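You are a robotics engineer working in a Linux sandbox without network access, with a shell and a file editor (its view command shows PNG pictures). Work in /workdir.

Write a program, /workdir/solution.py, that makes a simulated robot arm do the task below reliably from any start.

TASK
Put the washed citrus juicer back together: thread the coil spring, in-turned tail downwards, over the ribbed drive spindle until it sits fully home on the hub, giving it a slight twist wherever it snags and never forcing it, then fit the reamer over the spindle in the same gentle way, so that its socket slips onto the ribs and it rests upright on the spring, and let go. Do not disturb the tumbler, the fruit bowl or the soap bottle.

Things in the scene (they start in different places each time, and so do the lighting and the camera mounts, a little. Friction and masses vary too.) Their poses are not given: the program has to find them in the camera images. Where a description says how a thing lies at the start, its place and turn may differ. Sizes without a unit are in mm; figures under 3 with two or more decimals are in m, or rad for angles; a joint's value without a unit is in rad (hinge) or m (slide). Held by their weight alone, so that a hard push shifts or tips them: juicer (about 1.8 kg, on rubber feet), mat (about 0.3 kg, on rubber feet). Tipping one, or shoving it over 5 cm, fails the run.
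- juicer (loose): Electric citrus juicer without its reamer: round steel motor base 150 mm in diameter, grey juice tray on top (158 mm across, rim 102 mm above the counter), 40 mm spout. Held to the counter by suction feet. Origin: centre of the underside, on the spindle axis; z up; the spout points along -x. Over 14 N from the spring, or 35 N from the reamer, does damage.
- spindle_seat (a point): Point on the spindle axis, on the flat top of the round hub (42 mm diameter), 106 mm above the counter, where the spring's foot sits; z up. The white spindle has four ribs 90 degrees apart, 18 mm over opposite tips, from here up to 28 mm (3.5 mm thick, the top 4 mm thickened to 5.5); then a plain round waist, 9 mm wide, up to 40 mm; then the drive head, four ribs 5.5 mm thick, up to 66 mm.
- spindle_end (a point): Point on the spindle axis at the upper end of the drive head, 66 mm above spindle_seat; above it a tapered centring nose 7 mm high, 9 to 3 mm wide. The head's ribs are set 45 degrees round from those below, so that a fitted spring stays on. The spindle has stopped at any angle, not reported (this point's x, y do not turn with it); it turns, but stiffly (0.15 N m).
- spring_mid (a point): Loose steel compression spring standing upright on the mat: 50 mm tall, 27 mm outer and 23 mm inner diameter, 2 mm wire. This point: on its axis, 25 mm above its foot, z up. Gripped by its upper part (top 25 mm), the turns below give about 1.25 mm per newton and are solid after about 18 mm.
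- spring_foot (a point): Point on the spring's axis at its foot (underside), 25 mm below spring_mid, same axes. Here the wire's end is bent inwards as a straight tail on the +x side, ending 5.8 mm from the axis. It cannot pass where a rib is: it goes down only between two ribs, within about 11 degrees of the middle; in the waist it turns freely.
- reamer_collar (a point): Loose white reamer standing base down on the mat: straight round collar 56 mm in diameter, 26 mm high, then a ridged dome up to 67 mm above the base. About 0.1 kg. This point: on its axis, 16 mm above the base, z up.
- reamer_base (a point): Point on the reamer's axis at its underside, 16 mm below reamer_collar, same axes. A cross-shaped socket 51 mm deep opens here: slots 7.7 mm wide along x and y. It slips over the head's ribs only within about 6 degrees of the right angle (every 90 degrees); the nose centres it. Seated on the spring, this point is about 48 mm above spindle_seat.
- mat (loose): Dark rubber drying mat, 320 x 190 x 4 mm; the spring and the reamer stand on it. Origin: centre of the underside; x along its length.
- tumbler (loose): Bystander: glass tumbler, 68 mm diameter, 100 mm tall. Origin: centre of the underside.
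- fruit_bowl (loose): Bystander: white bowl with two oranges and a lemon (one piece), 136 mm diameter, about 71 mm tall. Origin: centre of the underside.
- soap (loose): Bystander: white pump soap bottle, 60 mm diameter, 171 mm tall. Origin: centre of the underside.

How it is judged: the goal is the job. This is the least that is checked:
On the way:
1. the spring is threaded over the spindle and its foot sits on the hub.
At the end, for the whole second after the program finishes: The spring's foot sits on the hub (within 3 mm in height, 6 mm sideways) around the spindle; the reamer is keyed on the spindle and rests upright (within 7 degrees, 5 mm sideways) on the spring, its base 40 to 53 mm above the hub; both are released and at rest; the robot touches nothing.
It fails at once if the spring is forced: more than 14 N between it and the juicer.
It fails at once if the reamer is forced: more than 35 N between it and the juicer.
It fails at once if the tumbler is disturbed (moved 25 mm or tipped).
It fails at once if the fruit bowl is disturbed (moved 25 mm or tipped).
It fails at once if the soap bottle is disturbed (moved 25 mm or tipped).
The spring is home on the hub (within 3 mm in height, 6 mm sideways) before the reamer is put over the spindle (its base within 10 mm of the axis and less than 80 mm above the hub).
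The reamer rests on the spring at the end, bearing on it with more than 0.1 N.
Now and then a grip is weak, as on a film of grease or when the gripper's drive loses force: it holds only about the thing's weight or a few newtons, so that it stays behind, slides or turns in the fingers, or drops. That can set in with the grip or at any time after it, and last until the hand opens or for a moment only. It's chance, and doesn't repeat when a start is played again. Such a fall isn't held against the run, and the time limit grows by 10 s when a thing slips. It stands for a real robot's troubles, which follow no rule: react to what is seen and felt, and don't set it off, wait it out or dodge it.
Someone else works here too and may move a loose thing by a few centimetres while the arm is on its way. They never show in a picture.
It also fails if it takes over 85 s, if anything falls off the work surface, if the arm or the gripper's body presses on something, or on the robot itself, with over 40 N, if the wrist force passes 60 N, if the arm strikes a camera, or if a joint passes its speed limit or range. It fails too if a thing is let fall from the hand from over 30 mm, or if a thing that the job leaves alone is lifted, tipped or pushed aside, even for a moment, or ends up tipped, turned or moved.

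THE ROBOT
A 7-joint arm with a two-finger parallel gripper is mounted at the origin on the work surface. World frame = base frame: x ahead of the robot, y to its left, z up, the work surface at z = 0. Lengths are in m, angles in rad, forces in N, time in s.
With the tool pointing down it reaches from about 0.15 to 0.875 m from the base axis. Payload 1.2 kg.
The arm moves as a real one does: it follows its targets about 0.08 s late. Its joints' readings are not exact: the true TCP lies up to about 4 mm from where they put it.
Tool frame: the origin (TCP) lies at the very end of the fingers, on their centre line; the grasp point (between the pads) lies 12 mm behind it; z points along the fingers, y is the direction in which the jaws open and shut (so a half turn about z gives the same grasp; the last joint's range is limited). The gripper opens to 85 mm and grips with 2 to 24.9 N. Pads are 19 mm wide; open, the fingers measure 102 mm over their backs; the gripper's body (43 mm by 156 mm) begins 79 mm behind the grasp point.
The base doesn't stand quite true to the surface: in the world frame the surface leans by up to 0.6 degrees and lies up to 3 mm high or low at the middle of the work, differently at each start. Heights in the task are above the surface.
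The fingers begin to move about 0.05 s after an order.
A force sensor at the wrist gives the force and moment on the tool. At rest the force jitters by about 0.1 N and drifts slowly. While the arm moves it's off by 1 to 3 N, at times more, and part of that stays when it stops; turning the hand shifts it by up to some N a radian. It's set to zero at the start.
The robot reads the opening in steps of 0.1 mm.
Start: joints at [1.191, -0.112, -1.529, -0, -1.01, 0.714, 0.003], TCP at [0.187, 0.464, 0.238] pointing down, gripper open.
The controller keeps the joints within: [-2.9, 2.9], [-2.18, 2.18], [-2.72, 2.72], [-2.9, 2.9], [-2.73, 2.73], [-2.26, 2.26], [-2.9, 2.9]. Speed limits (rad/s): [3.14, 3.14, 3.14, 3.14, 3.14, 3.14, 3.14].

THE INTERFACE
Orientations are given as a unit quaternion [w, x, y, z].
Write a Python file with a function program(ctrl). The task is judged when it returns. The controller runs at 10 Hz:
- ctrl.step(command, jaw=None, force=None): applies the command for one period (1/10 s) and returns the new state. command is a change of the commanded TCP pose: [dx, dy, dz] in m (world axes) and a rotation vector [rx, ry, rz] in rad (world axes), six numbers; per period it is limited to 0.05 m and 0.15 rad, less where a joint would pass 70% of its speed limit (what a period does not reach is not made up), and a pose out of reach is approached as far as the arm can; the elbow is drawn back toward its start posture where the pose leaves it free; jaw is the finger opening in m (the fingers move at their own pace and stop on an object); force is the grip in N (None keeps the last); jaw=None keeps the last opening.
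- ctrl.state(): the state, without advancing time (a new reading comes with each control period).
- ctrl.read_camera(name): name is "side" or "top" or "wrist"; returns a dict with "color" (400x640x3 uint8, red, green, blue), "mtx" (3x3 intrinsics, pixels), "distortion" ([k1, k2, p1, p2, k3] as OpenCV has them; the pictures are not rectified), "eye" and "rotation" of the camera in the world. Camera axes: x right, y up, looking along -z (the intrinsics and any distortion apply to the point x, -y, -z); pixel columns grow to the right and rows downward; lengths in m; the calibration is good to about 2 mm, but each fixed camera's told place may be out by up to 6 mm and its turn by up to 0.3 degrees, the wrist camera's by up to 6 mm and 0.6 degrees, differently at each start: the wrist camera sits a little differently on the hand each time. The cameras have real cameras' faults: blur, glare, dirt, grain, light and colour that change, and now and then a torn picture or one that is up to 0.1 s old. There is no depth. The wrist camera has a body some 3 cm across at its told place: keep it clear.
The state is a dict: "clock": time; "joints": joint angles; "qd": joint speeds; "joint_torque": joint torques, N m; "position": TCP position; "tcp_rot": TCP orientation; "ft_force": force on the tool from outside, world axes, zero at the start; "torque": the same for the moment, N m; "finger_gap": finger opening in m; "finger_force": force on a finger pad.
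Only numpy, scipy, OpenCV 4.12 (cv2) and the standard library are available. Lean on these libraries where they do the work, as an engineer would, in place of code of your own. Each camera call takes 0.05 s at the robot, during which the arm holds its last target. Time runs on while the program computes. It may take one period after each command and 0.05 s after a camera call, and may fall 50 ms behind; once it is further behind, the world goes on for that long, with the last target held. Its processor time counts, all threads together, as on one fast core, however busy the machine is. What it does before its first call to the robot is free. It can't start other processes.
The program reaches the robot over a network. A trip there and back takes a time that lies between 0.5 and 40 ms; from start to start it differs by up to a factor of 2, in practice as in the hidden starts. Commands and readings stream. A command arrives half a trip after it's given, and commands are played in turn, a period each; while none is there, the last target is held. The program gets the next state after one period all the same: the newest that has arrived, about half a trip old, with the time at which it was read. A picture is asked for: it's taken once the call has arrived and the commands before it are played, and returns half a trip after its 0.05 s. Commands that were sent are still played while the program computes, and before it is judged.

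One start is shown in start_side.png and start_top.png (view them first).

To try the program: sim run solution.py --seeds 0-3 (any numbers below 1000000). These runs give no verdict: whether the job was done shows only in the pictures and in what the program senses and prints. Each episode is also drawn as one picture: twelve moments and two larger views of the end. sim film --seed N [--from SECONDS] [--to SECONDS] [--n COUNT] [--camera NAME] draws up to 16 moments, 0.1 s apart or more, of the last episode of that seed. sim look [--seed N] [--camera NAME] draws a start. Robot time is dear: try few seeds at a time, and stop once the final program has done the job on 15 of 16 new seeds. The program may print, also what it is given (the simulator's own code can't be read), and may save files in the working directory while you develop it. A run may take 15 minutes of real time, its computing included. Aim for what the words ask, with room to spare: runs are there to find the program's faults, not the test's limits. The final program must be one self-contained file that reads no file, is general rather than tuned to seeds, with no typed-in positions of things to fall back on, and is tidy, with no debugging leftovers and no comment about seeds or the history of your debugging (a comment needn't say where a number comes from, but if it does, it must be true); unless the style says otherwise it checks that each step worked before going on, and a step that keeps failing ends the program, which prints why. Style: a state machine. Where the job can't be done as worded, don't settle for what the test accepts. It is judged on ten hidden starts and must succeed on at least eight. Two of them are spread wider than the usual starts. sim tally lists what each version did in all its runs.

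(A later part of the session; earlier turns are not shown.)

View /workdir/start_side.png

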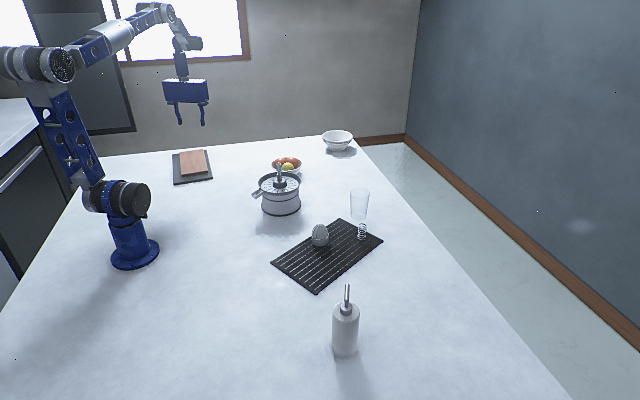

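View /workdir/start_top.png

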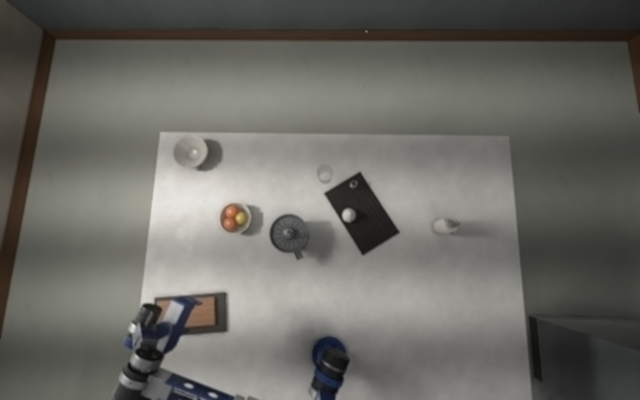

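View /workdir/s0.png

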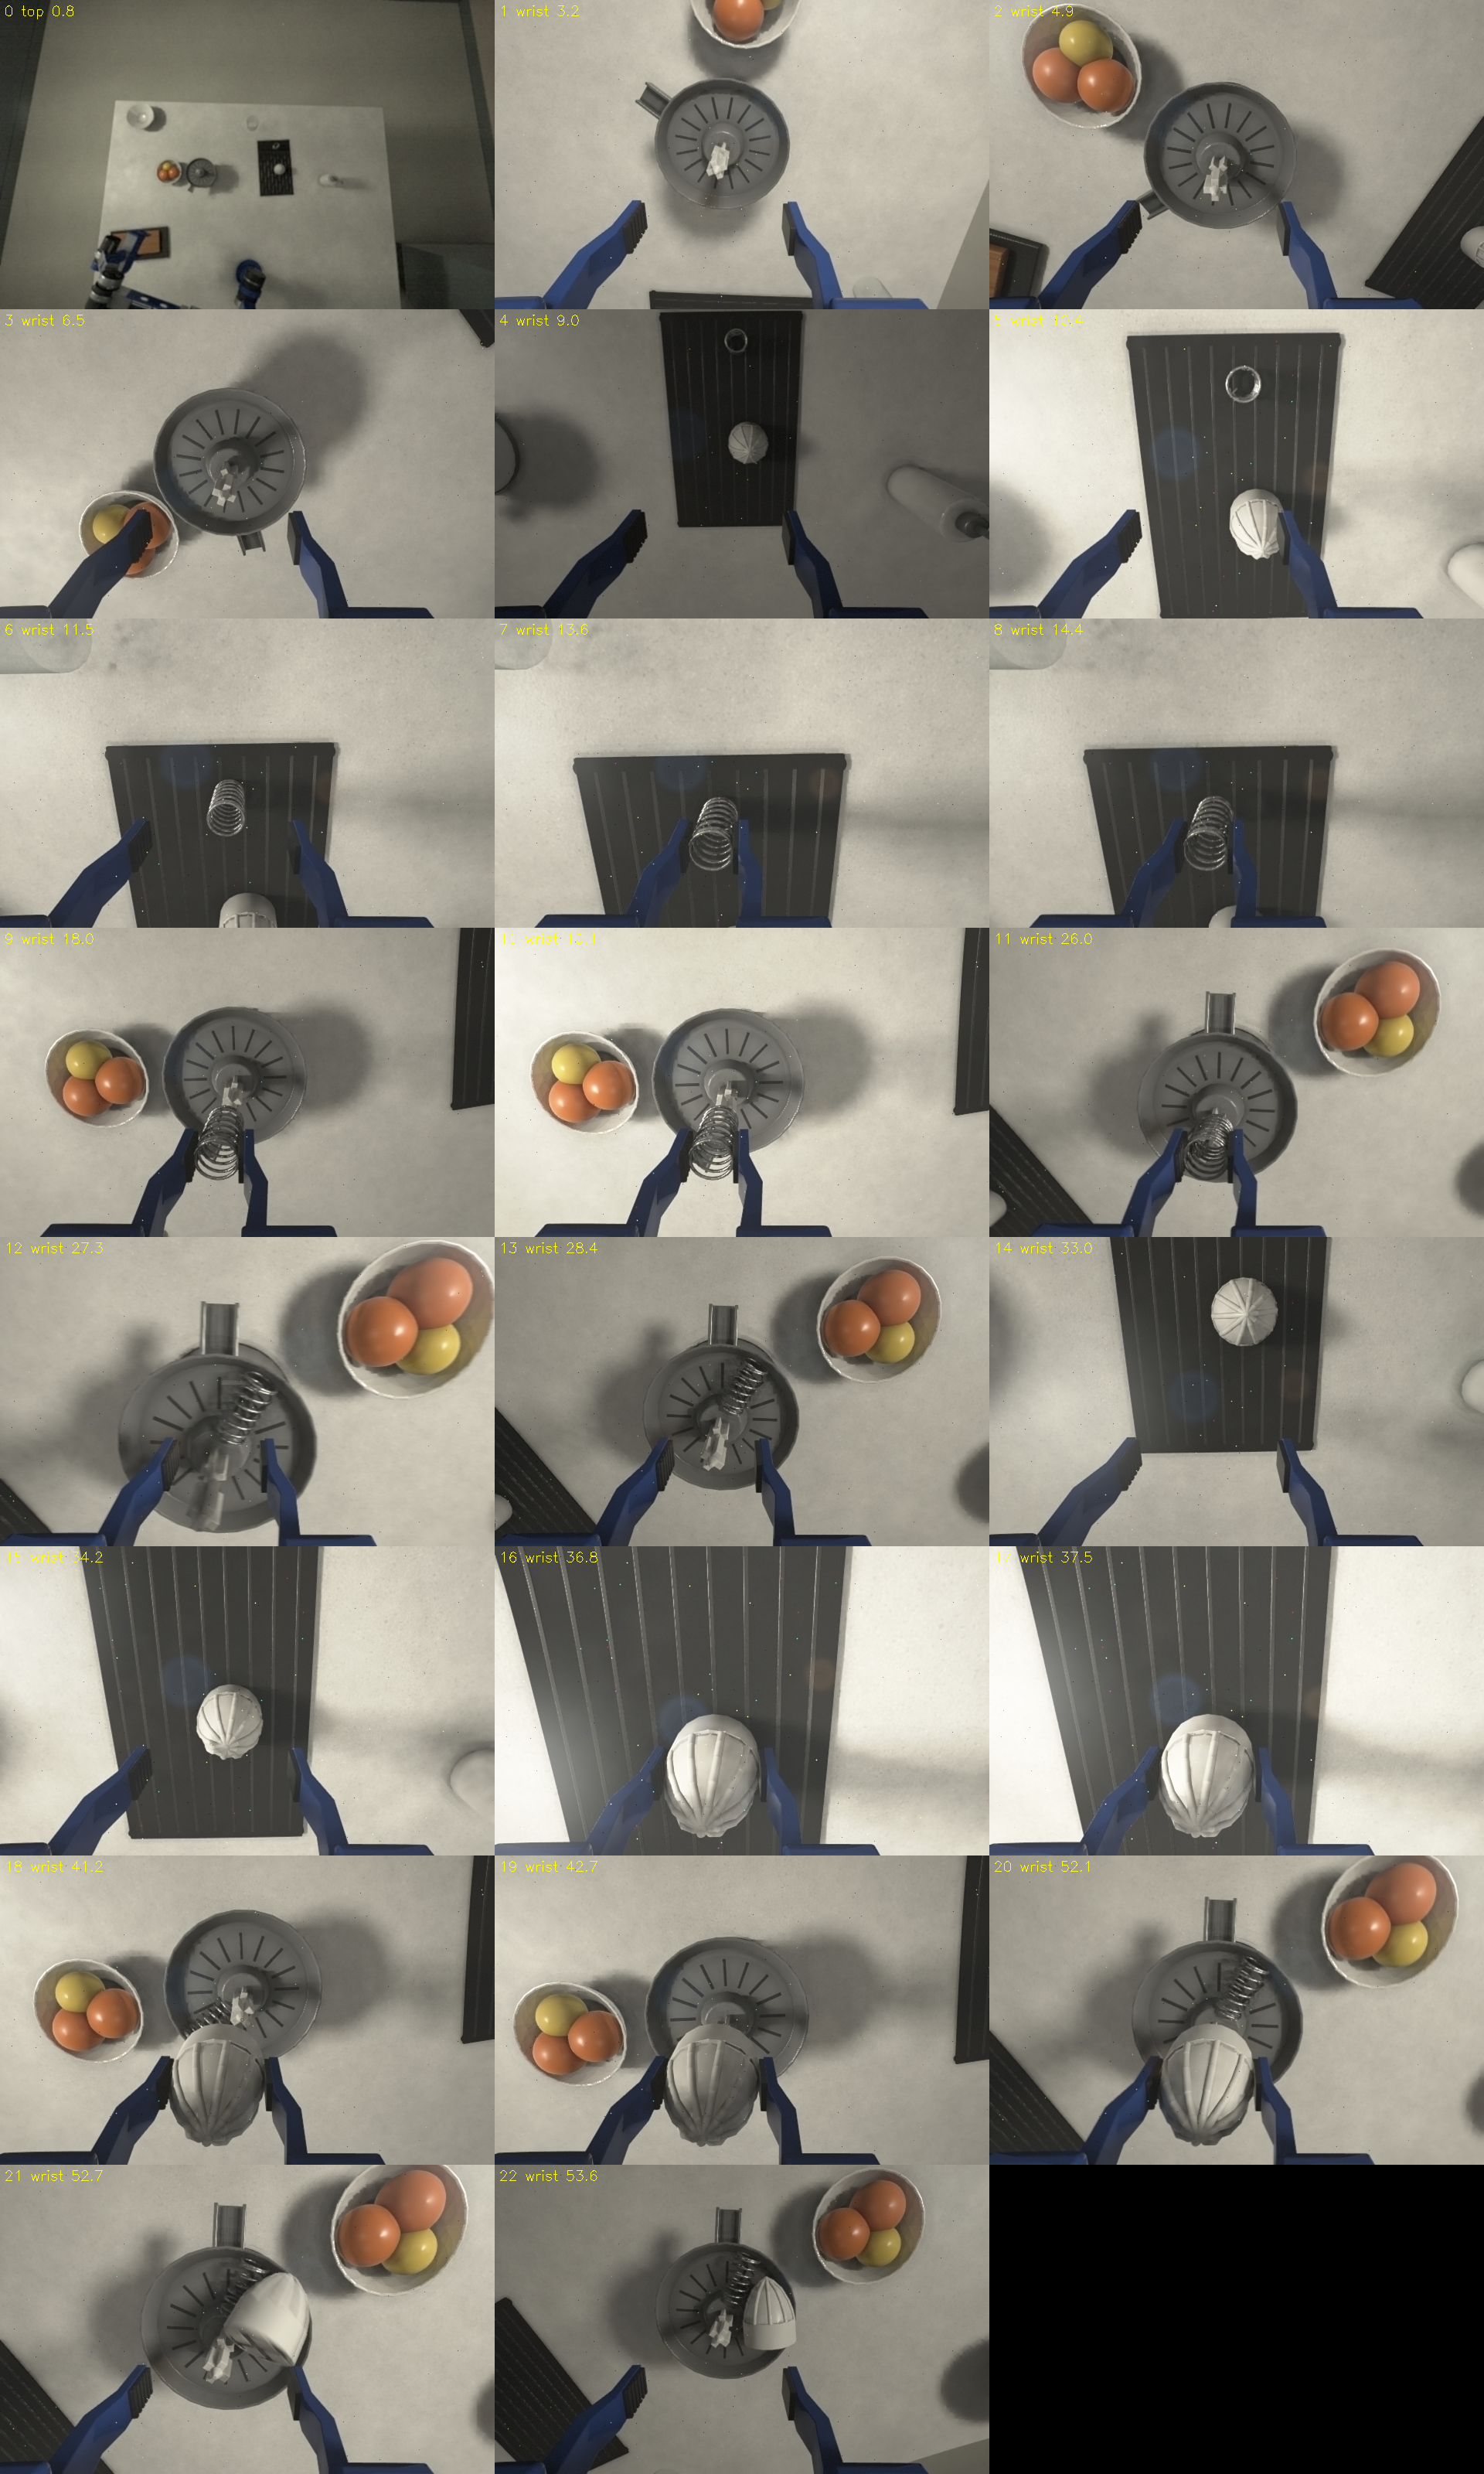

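```bash
cd /workdir; sim film --seed 2 --from 19.2 --to 22.2 --n 16 --camera wrist; python3 - <<'E'
import pickle,glob,numpy as np
np.set_printoptions(suppress=True,linewidth=160)
_,_,shots,log=pickle.load(open(sorted(glob.glob('d/r_*'))[-1],'rb'))
p=log[7][2]['position'].copy()
for i,(c,k,s) in enumerate(log[:105]):
    p+=c[:3]; print(round(s['clock'],2),(c*1000).round(1),((s['position']-p)*1000).round(1))
E
```

```text
picture: /workdir/pics/part_0_2.png
0.1 [0. 0. 0. 0. 0. 0.] [0.  0.2 0. ]
0.2 [0. 0. 0. 0. 0. 0.] [0.  0.1 0. ]
0.3 [0. 0. 0. 0. 0. 0.] [0.  0.1 0. ]
0.4 [0. 0. 0. 0. 0. 0.] [0.  0.1 0. ]
0.5 [0. 0. 0. 0. 0. 0.] [0. 0. 0.]
0.6 [0. 0. 0. 0. 0. 0.] [0. 0. 0.]
0.7 [0. 0. 0. 0. 0. 0.] [-0. -0. -0.]
0.8 [0. 0. 0. 0. 0. 0.] [0. 0. 0.]
1.02 [ 2.4 -1.5  0.1 10.6 -4.2  3.4] [-2.2  1.8  0.3]
1.12 [ 7.  -4.2  0.3  0.   0.   9.9] [-6.5  5.4  2. ]
1.23 [11.  -6.6  0.5  0.   0.  15.6] [-8.8  7.9  3. ]
1.32 [14.5 -8.7  0.7  0.   0.  20.6] [-11.   10.1   3.3]
1.43 [ 17.5 -10.5   0.8   0.    0.   24.8] [-13.2  11.4   3.2]
1.52 [ 20.  -12.    1.    0.    0.   28.4] [-15.   12.8   3.1]
1.62 [ 22.  -13.2   1.1   0.    0.   31.2] [-16.8  13.4   2.1]
1.73 [ 23.6 -14.1   1.1   0.    0.   33.4] [-19.2  12.4   1.3]
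1.82 [ 24.6 -14.7   1.2   0.    0.   34.8] [-21.2  11.5   1.1]
1.93 [ 25.1 -15.    1.2   0.    0.   35.5] [-21.4  12.3   1.2]
2.02 [ 25.1 -15.    1.2   0.    0.   35.5] [-21.5  12.6   1.2]
2.12 [ 24.6 -14.7   1.2   0.    0.   34.8] [-21.1  12.6   1.3]
2.23 [ 23.6 -14.1   1.1   0.    0.   33.4] [-20.2  12.2   1.3]
2.33 [ 22.  -13.2   1.1   0.    0.   31.2] [-18.3  11.4   1.3]
2.42 [ 20.  -12.    1.    0.    0.   28.4] [-16.    9.2   1.4]
2.52 [ 17.5 -10.5   0.8   0.    0.   24.8] [-13.2   6.5   1.4]
2.62 [14.5 -8.7  0.7  0.   0.  20.6] [-11.4   5.7   1.5]
2.73 [11.  -6.6  0.5  0.   0.  15.6] [-8.6  3.8  1.6]
2.83 [ 7.  -4.2  0.3  0.   0.   9.9] [-5.5  1.8  1.7]
2.92 [ 2.4 -1.5  0.1  0.   0.   3.4] [-1.5  0.7  2.6]
3.02 [0. 0. 0. 0. 0. 0.] [0.6 0.7 3.6]
3.12 [0. 0. 0. 0. 0. 0.] [0.7 1.6 4.2]
3.23 [0. 0. 0. 0. 0. 0.] [0.6 2.8 4.5]
3.38 [ -0.1  -0.   -0.7   0.    0.  -20.2] [-0.3  5.1  5.3]
3.48 [ -0.1  -0.1  -1.9   0.    0.  -56.3] [0.4 4.8 7.2]
3.58 [ -0.2  -0.1  -2.9   0.    0.  -85.8] [1.3 5.1 9.5]
3.68 [  -0.3   -0.2   -3.6    0.     0.  -108.7] [1.6 5.6 9.7]
3.78 [  -0.3   -0.2   -4.2    0.     0.  -125.1] [1.6 5.9 9.3]
3.88 [  -0.3   -0.2   -4.5    0.     0.  -134.9] [1.8 5.5 9.2]
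3.98 [  -0.3   -0.2   -4.6    0.     0.  -138.2] [1.8 5.5 9.2]
4.08 [  -0.3   -0.2   -4.5    0.     0.  -134.9] [1.8 5.4 9.1]
4.18 [  -0.3   -0.2   -4.2    0.     0.  -125.1] [1.7 5.4 8.8]
4.28 [  -0.3   -0.2   -3.6    0.     0.  -108.7] [1.4 5.2 8.4]
4.38 [ -0.2  -0.1  -2.9   0.    0.  -85.8] [1.1 5.1 7.7]
4.48 [ -0.1  -0.1  -1.9   0.    0.  -56.3] [0.9 4.9 6.9]
4.58 [ -0.1  -0.   -0.7   0.    0.  -20.2] [0.8 4.9 6. ]
4.68 [0. 0. 0. 0. 0. 0.] [1.1 4.8 5.3]
4.78 [0. 0. 0. 0. 0. 0.] [0.9 4.6 5. ]
4.88 [0. 0. 0. 0. 0. 0.] [0.7 4.4 5. ]
5.05 [ -0.1  -0.    0.    0.    0.  -20.2] [0.8 3.6 4.9]
5.15 [ -0.2  -0.    0.    0.    0.  -56.3] [1.1 3.3 4.9]
5.25 [ -0.4  -0.1   0.    0.    0.  -85.8] [1.4 3.1 4.9]
5.35 [  -0.5   -0.1    0.     0.     0.  -108.7] [1.8 2.7 5. ]
5.45 [  -0.5   -0.1    0.     0.     0.  -125.1] [2.3 2.3 5. ]
5.55 [  -0.6   -0.1    0.     0.     0.  -134.9] [2.4 2.2 5. ]
5.65 [  -0.6   -0.1    0.     0.     0.  -138.2] [2.5 2.2 5. ]
5.75 [  -0.6   -0.1    0.     0.     0.  -134.9] [2.6 2.2 5. ]
5.85 [  -0.5   -0.1    0.     0.     0.  -125.1] [2.7 2.2 5. ]
5.95 [  -0.5   -0.1    0.     0.     0.  -108.7] [2.7 2.2 5. ]
6.05 [ -0.4  -0.1   0.    0.    0.  -85.8] [2.6 2.2 5. ]
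6.15 [ -0.2  -0.    0.    0.    0.  -56.3] [2.5 2.2 5. ]
6.25 [ -0.1  -0.    0.    0.    0.  -20.2] [2.4 2.2 5. ]
6.35 [0. 0. 0. 0. 0. 0.] [2.1 2.1 5. ]
6.45 [0. 0. 0. 0. 0. 0.] [1.8 2.3 5. ]
6.55 [0. 0. 0. 0. 0. 0.] [1.6 2.5 4.9]
6.72 [ 0.3 -2.6  0.2 -3.1  6.5  5.1] [0.9 5.  4.6]
6.82 [ 0.7 -7.5  0.7  0.1  0.  14.6] [0.3 9.4 3.7]
6.92 [  1.1 -11.9   1.1   0.1   0.1  23.1] [ 0.6 13.2  3.7]
7.02 [  1.5 -15.7   1.5   0.2   0.1  30.6] [ 0.4 16.3  3.5]
7.12 [  1.8 -19.1   1.8   0.2   0.1  37.1] [ 0.3 18.9  3.4]
7.22 [  2.1 -21.9   2.    0.3   0.1  42.6] [ 0.2 21.   3.2]
7.32 [  2.3 -24.2   2.3   0.3   0.1  47.1] [ 0.1 22.7  3.1]
7.42 [  2.5 -26.    2.4   0.3   0.2  50.6] [ 0.1 24.   3.1]
7.52 [  2.6 -27.3   2.5   0.3   0.2  53.1] [ 0.  24.9  3. ]
7.62 [  2.7 -28.1   2.6   0.4   0.2  54.6] [ 0.  25.5  3. ]
7.72 [  2.7 -28.3   2.6   0.4   0.2  55.1] [ 0.1 25.6  2.8]
7.82 [  2.7 -28.1   2.6   0.4   0.2  54.6] [-0.9 25.2  0.8]
7.92 [  2.6 -27.3   2.5   0.3   0.2  53.1] [-2.7 24.5  0.6]
8.02 [  2.5 -26.    2.4   0.3   0.2  50.6] [-3.9 23.4  1.5]
8.12 [  2.3 -24.2   2.3   0.3   0.1  47.1] [-3.9 21.7  1.8]
8.22 [  2.1 -21.9   2.    0.3   0.1  42.6] [-3.9 18.7  2. ]
8.32 [  1.8 -19.1   1.8   0.2   0.1  37.1] [-4.  14.4  2.2]
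8.42 [  1.5 -15.7   1.5   0.2   0.1  30.6] [-3.6 12.7  2.4]
8.52 [  1.1 -11.9   1.1   0.1   0.1  23.1] [-3.1  9.4  2.7]
8.62 [ 0.7 -7.5  0.7  0.1  0.  14.6] [-2.2  5.8  3. ]
8.72 [ 0.3 -2.6  0.2  0.   0.   5.1] [-1.8  2.2  3.5]
8.82 [0. 0. 0. 0. 0. 0.] [-0.7  0.9  4.1]
8.92 [0. 0. 0. 0. 0. 0.] [-0.   1.7  4.4]
9.02 [0. 0. 0. 0. 0. 0.] [0.7 3.  4.6]
9.18 [ 1.3  0.4 -3.9  0.   0.   0. ] [0.  4.9 8.1]
9.28 [  3.5   1.1 -10.7   0.    0.   -0. ] [ 0.   3.2 15.9]
9.38 [  5.2   1.6 -15.7  -0.    0.   -0. ] [ 0.   1.7 20.1]
9.48 [  6.3   2.  -19.1   0.    0.    0. ] [-3.7  1.7 21.2]
9.58 [  6.8   2.2 -20.8   0.    0.   -0. ] [-3.9  1.3 21.4]
9.68 [  6.8   2.2 -20.8   0.    0.   -0. ] [-4.2  1.7 20.7]
9.78 [  6.3   2.  -19.1   0.    0.    0. ] [-3.9  1.7 19.1]
9.88 [  5.2   1.6 -15.7   0.    0.   -0. ] [-3.1  1.8 16.4]
9.98 [  3.5   1.1 -10.7   0.    0.   -0. ] [-1.5  2.  12.5]
10.08 [ 1.3  0.4 -3.9  0.   0.   0. ] [0.4 2.5 7.4]
10.18 [0. 0. 0. 0. 0. 0.] [0.9 2.8 4.6]
10.28 [0. 0. 0. 0. 0. 0.] [1.3 2.6 4.6]
10.38 [0. 0. 0. 0. 0. 0.] [0.8 2.7 4.6]
10.54 [ 3.6 -0.7 -1.8  0.   0.   0. ] [-2.9  3.5  5.3]
10.64 [ 9.4 -1.9 -4.7  0.   0.   0. ] [-8.3  4.6  6.2]
10.74 [13.3 -2.6 -6.6  0.   0.   0. ] [-10.6   5.    8.5]
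10.84 [15.3 -3.  -7.6  0.   0.   0. ] [-12.    5.2   9.4]
10.94 [15.3 -3.  -7.6  0.   0.   0. ] [-12.2   5.2   9.2]
```

View /workdir/pics/part_0_2.png

```bash
cd /workdir; python3 - <<'E'
exec(open('solution.py').read())
import pickle,glob
np.set_printoptions(suppress=True,linewidth=160)
_,_,shots,log=pickle.load(open(sorted(glob.glob('d/r_*'))[-1],'rb'))
m=np.array([-0.0001,-0.0047,-0.0012,-0.002,-0.0066,-0.0025])
for i in (2,9,10,11,13,18,19,20,22):
    v=View(shots[i][1]).changed(m); c,an,px=find_slots(v,np.array([.515,.26,0]))
    fit = optimize.least_squares(lambda x: slot_errors(v, an, px, x[:3], x[3]), np.r_[c, an[0]], loss='soft_l1', f_scale=0.3, x_scale=0.001)
    print(shots[i][0],len(an),(fit.x*1000).round(1))
E
```

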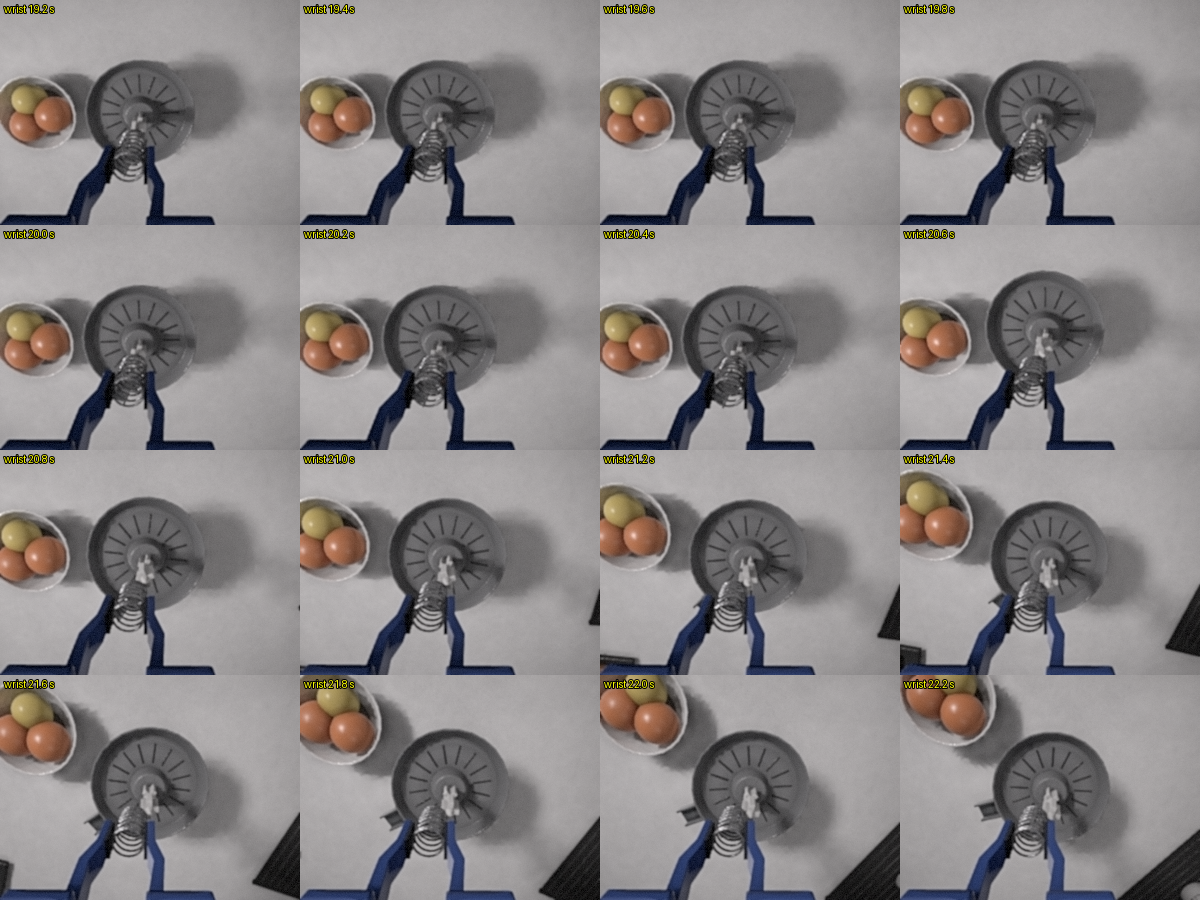

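```text
2 wrist 4.9 12 [ 515.   260.7   84.  -105.5]
9 wrist 18.0 12 [ 515.   260.7   84.4 -106.4]
10 wrist 19.1 12 [ 515.   260.7   84.3 -106.6]
11 wrist 26.0 10 [531.9 251.2  82.9 674.7]
13 wrist 28.4 9 [536.7 248.3  83.  -95.7]
18 wrist 41.2 11 [536.5 248.3  84.3 -93.4]
19 wrist 42.7 9 [536.5 248.5  84.  -92.4]
20 wrist 52.1 7 [536.6 248.5  83.6 688.2]
22 wrist 53.6 5 [ 536.4  248.8   83.5 2654.2]
```

```bash
cd /workdir; python3 - <<'E'
exec(open('solution.py').read())
import pickle,glob
_,_,shots,log=pickle.load(open(sorted(glob.glob('d/r_*'))[-1],'rb'))
print(log[0][2]['position'])
def crop(i,x,y,w): 
    im=shots[i][1]['color'][y:y+w,x:x+w,::-1]; return cv2.resize(im,(600,600),interpolation=cv2.INTER_CUBIC)
cv2.imwrite('m.png',np.vstack([np.hstack([crop(8,215,205,140),crop(9,215,205,140),crop(11,215,205,140)]),np.hstack([crop(5,290,55,80),crop(17,190,200,200),crop(19,190,200,200)])]))
E
```

View /workdir/m.png

```text
[0.18568918 0.4612291  0.23382857]
```

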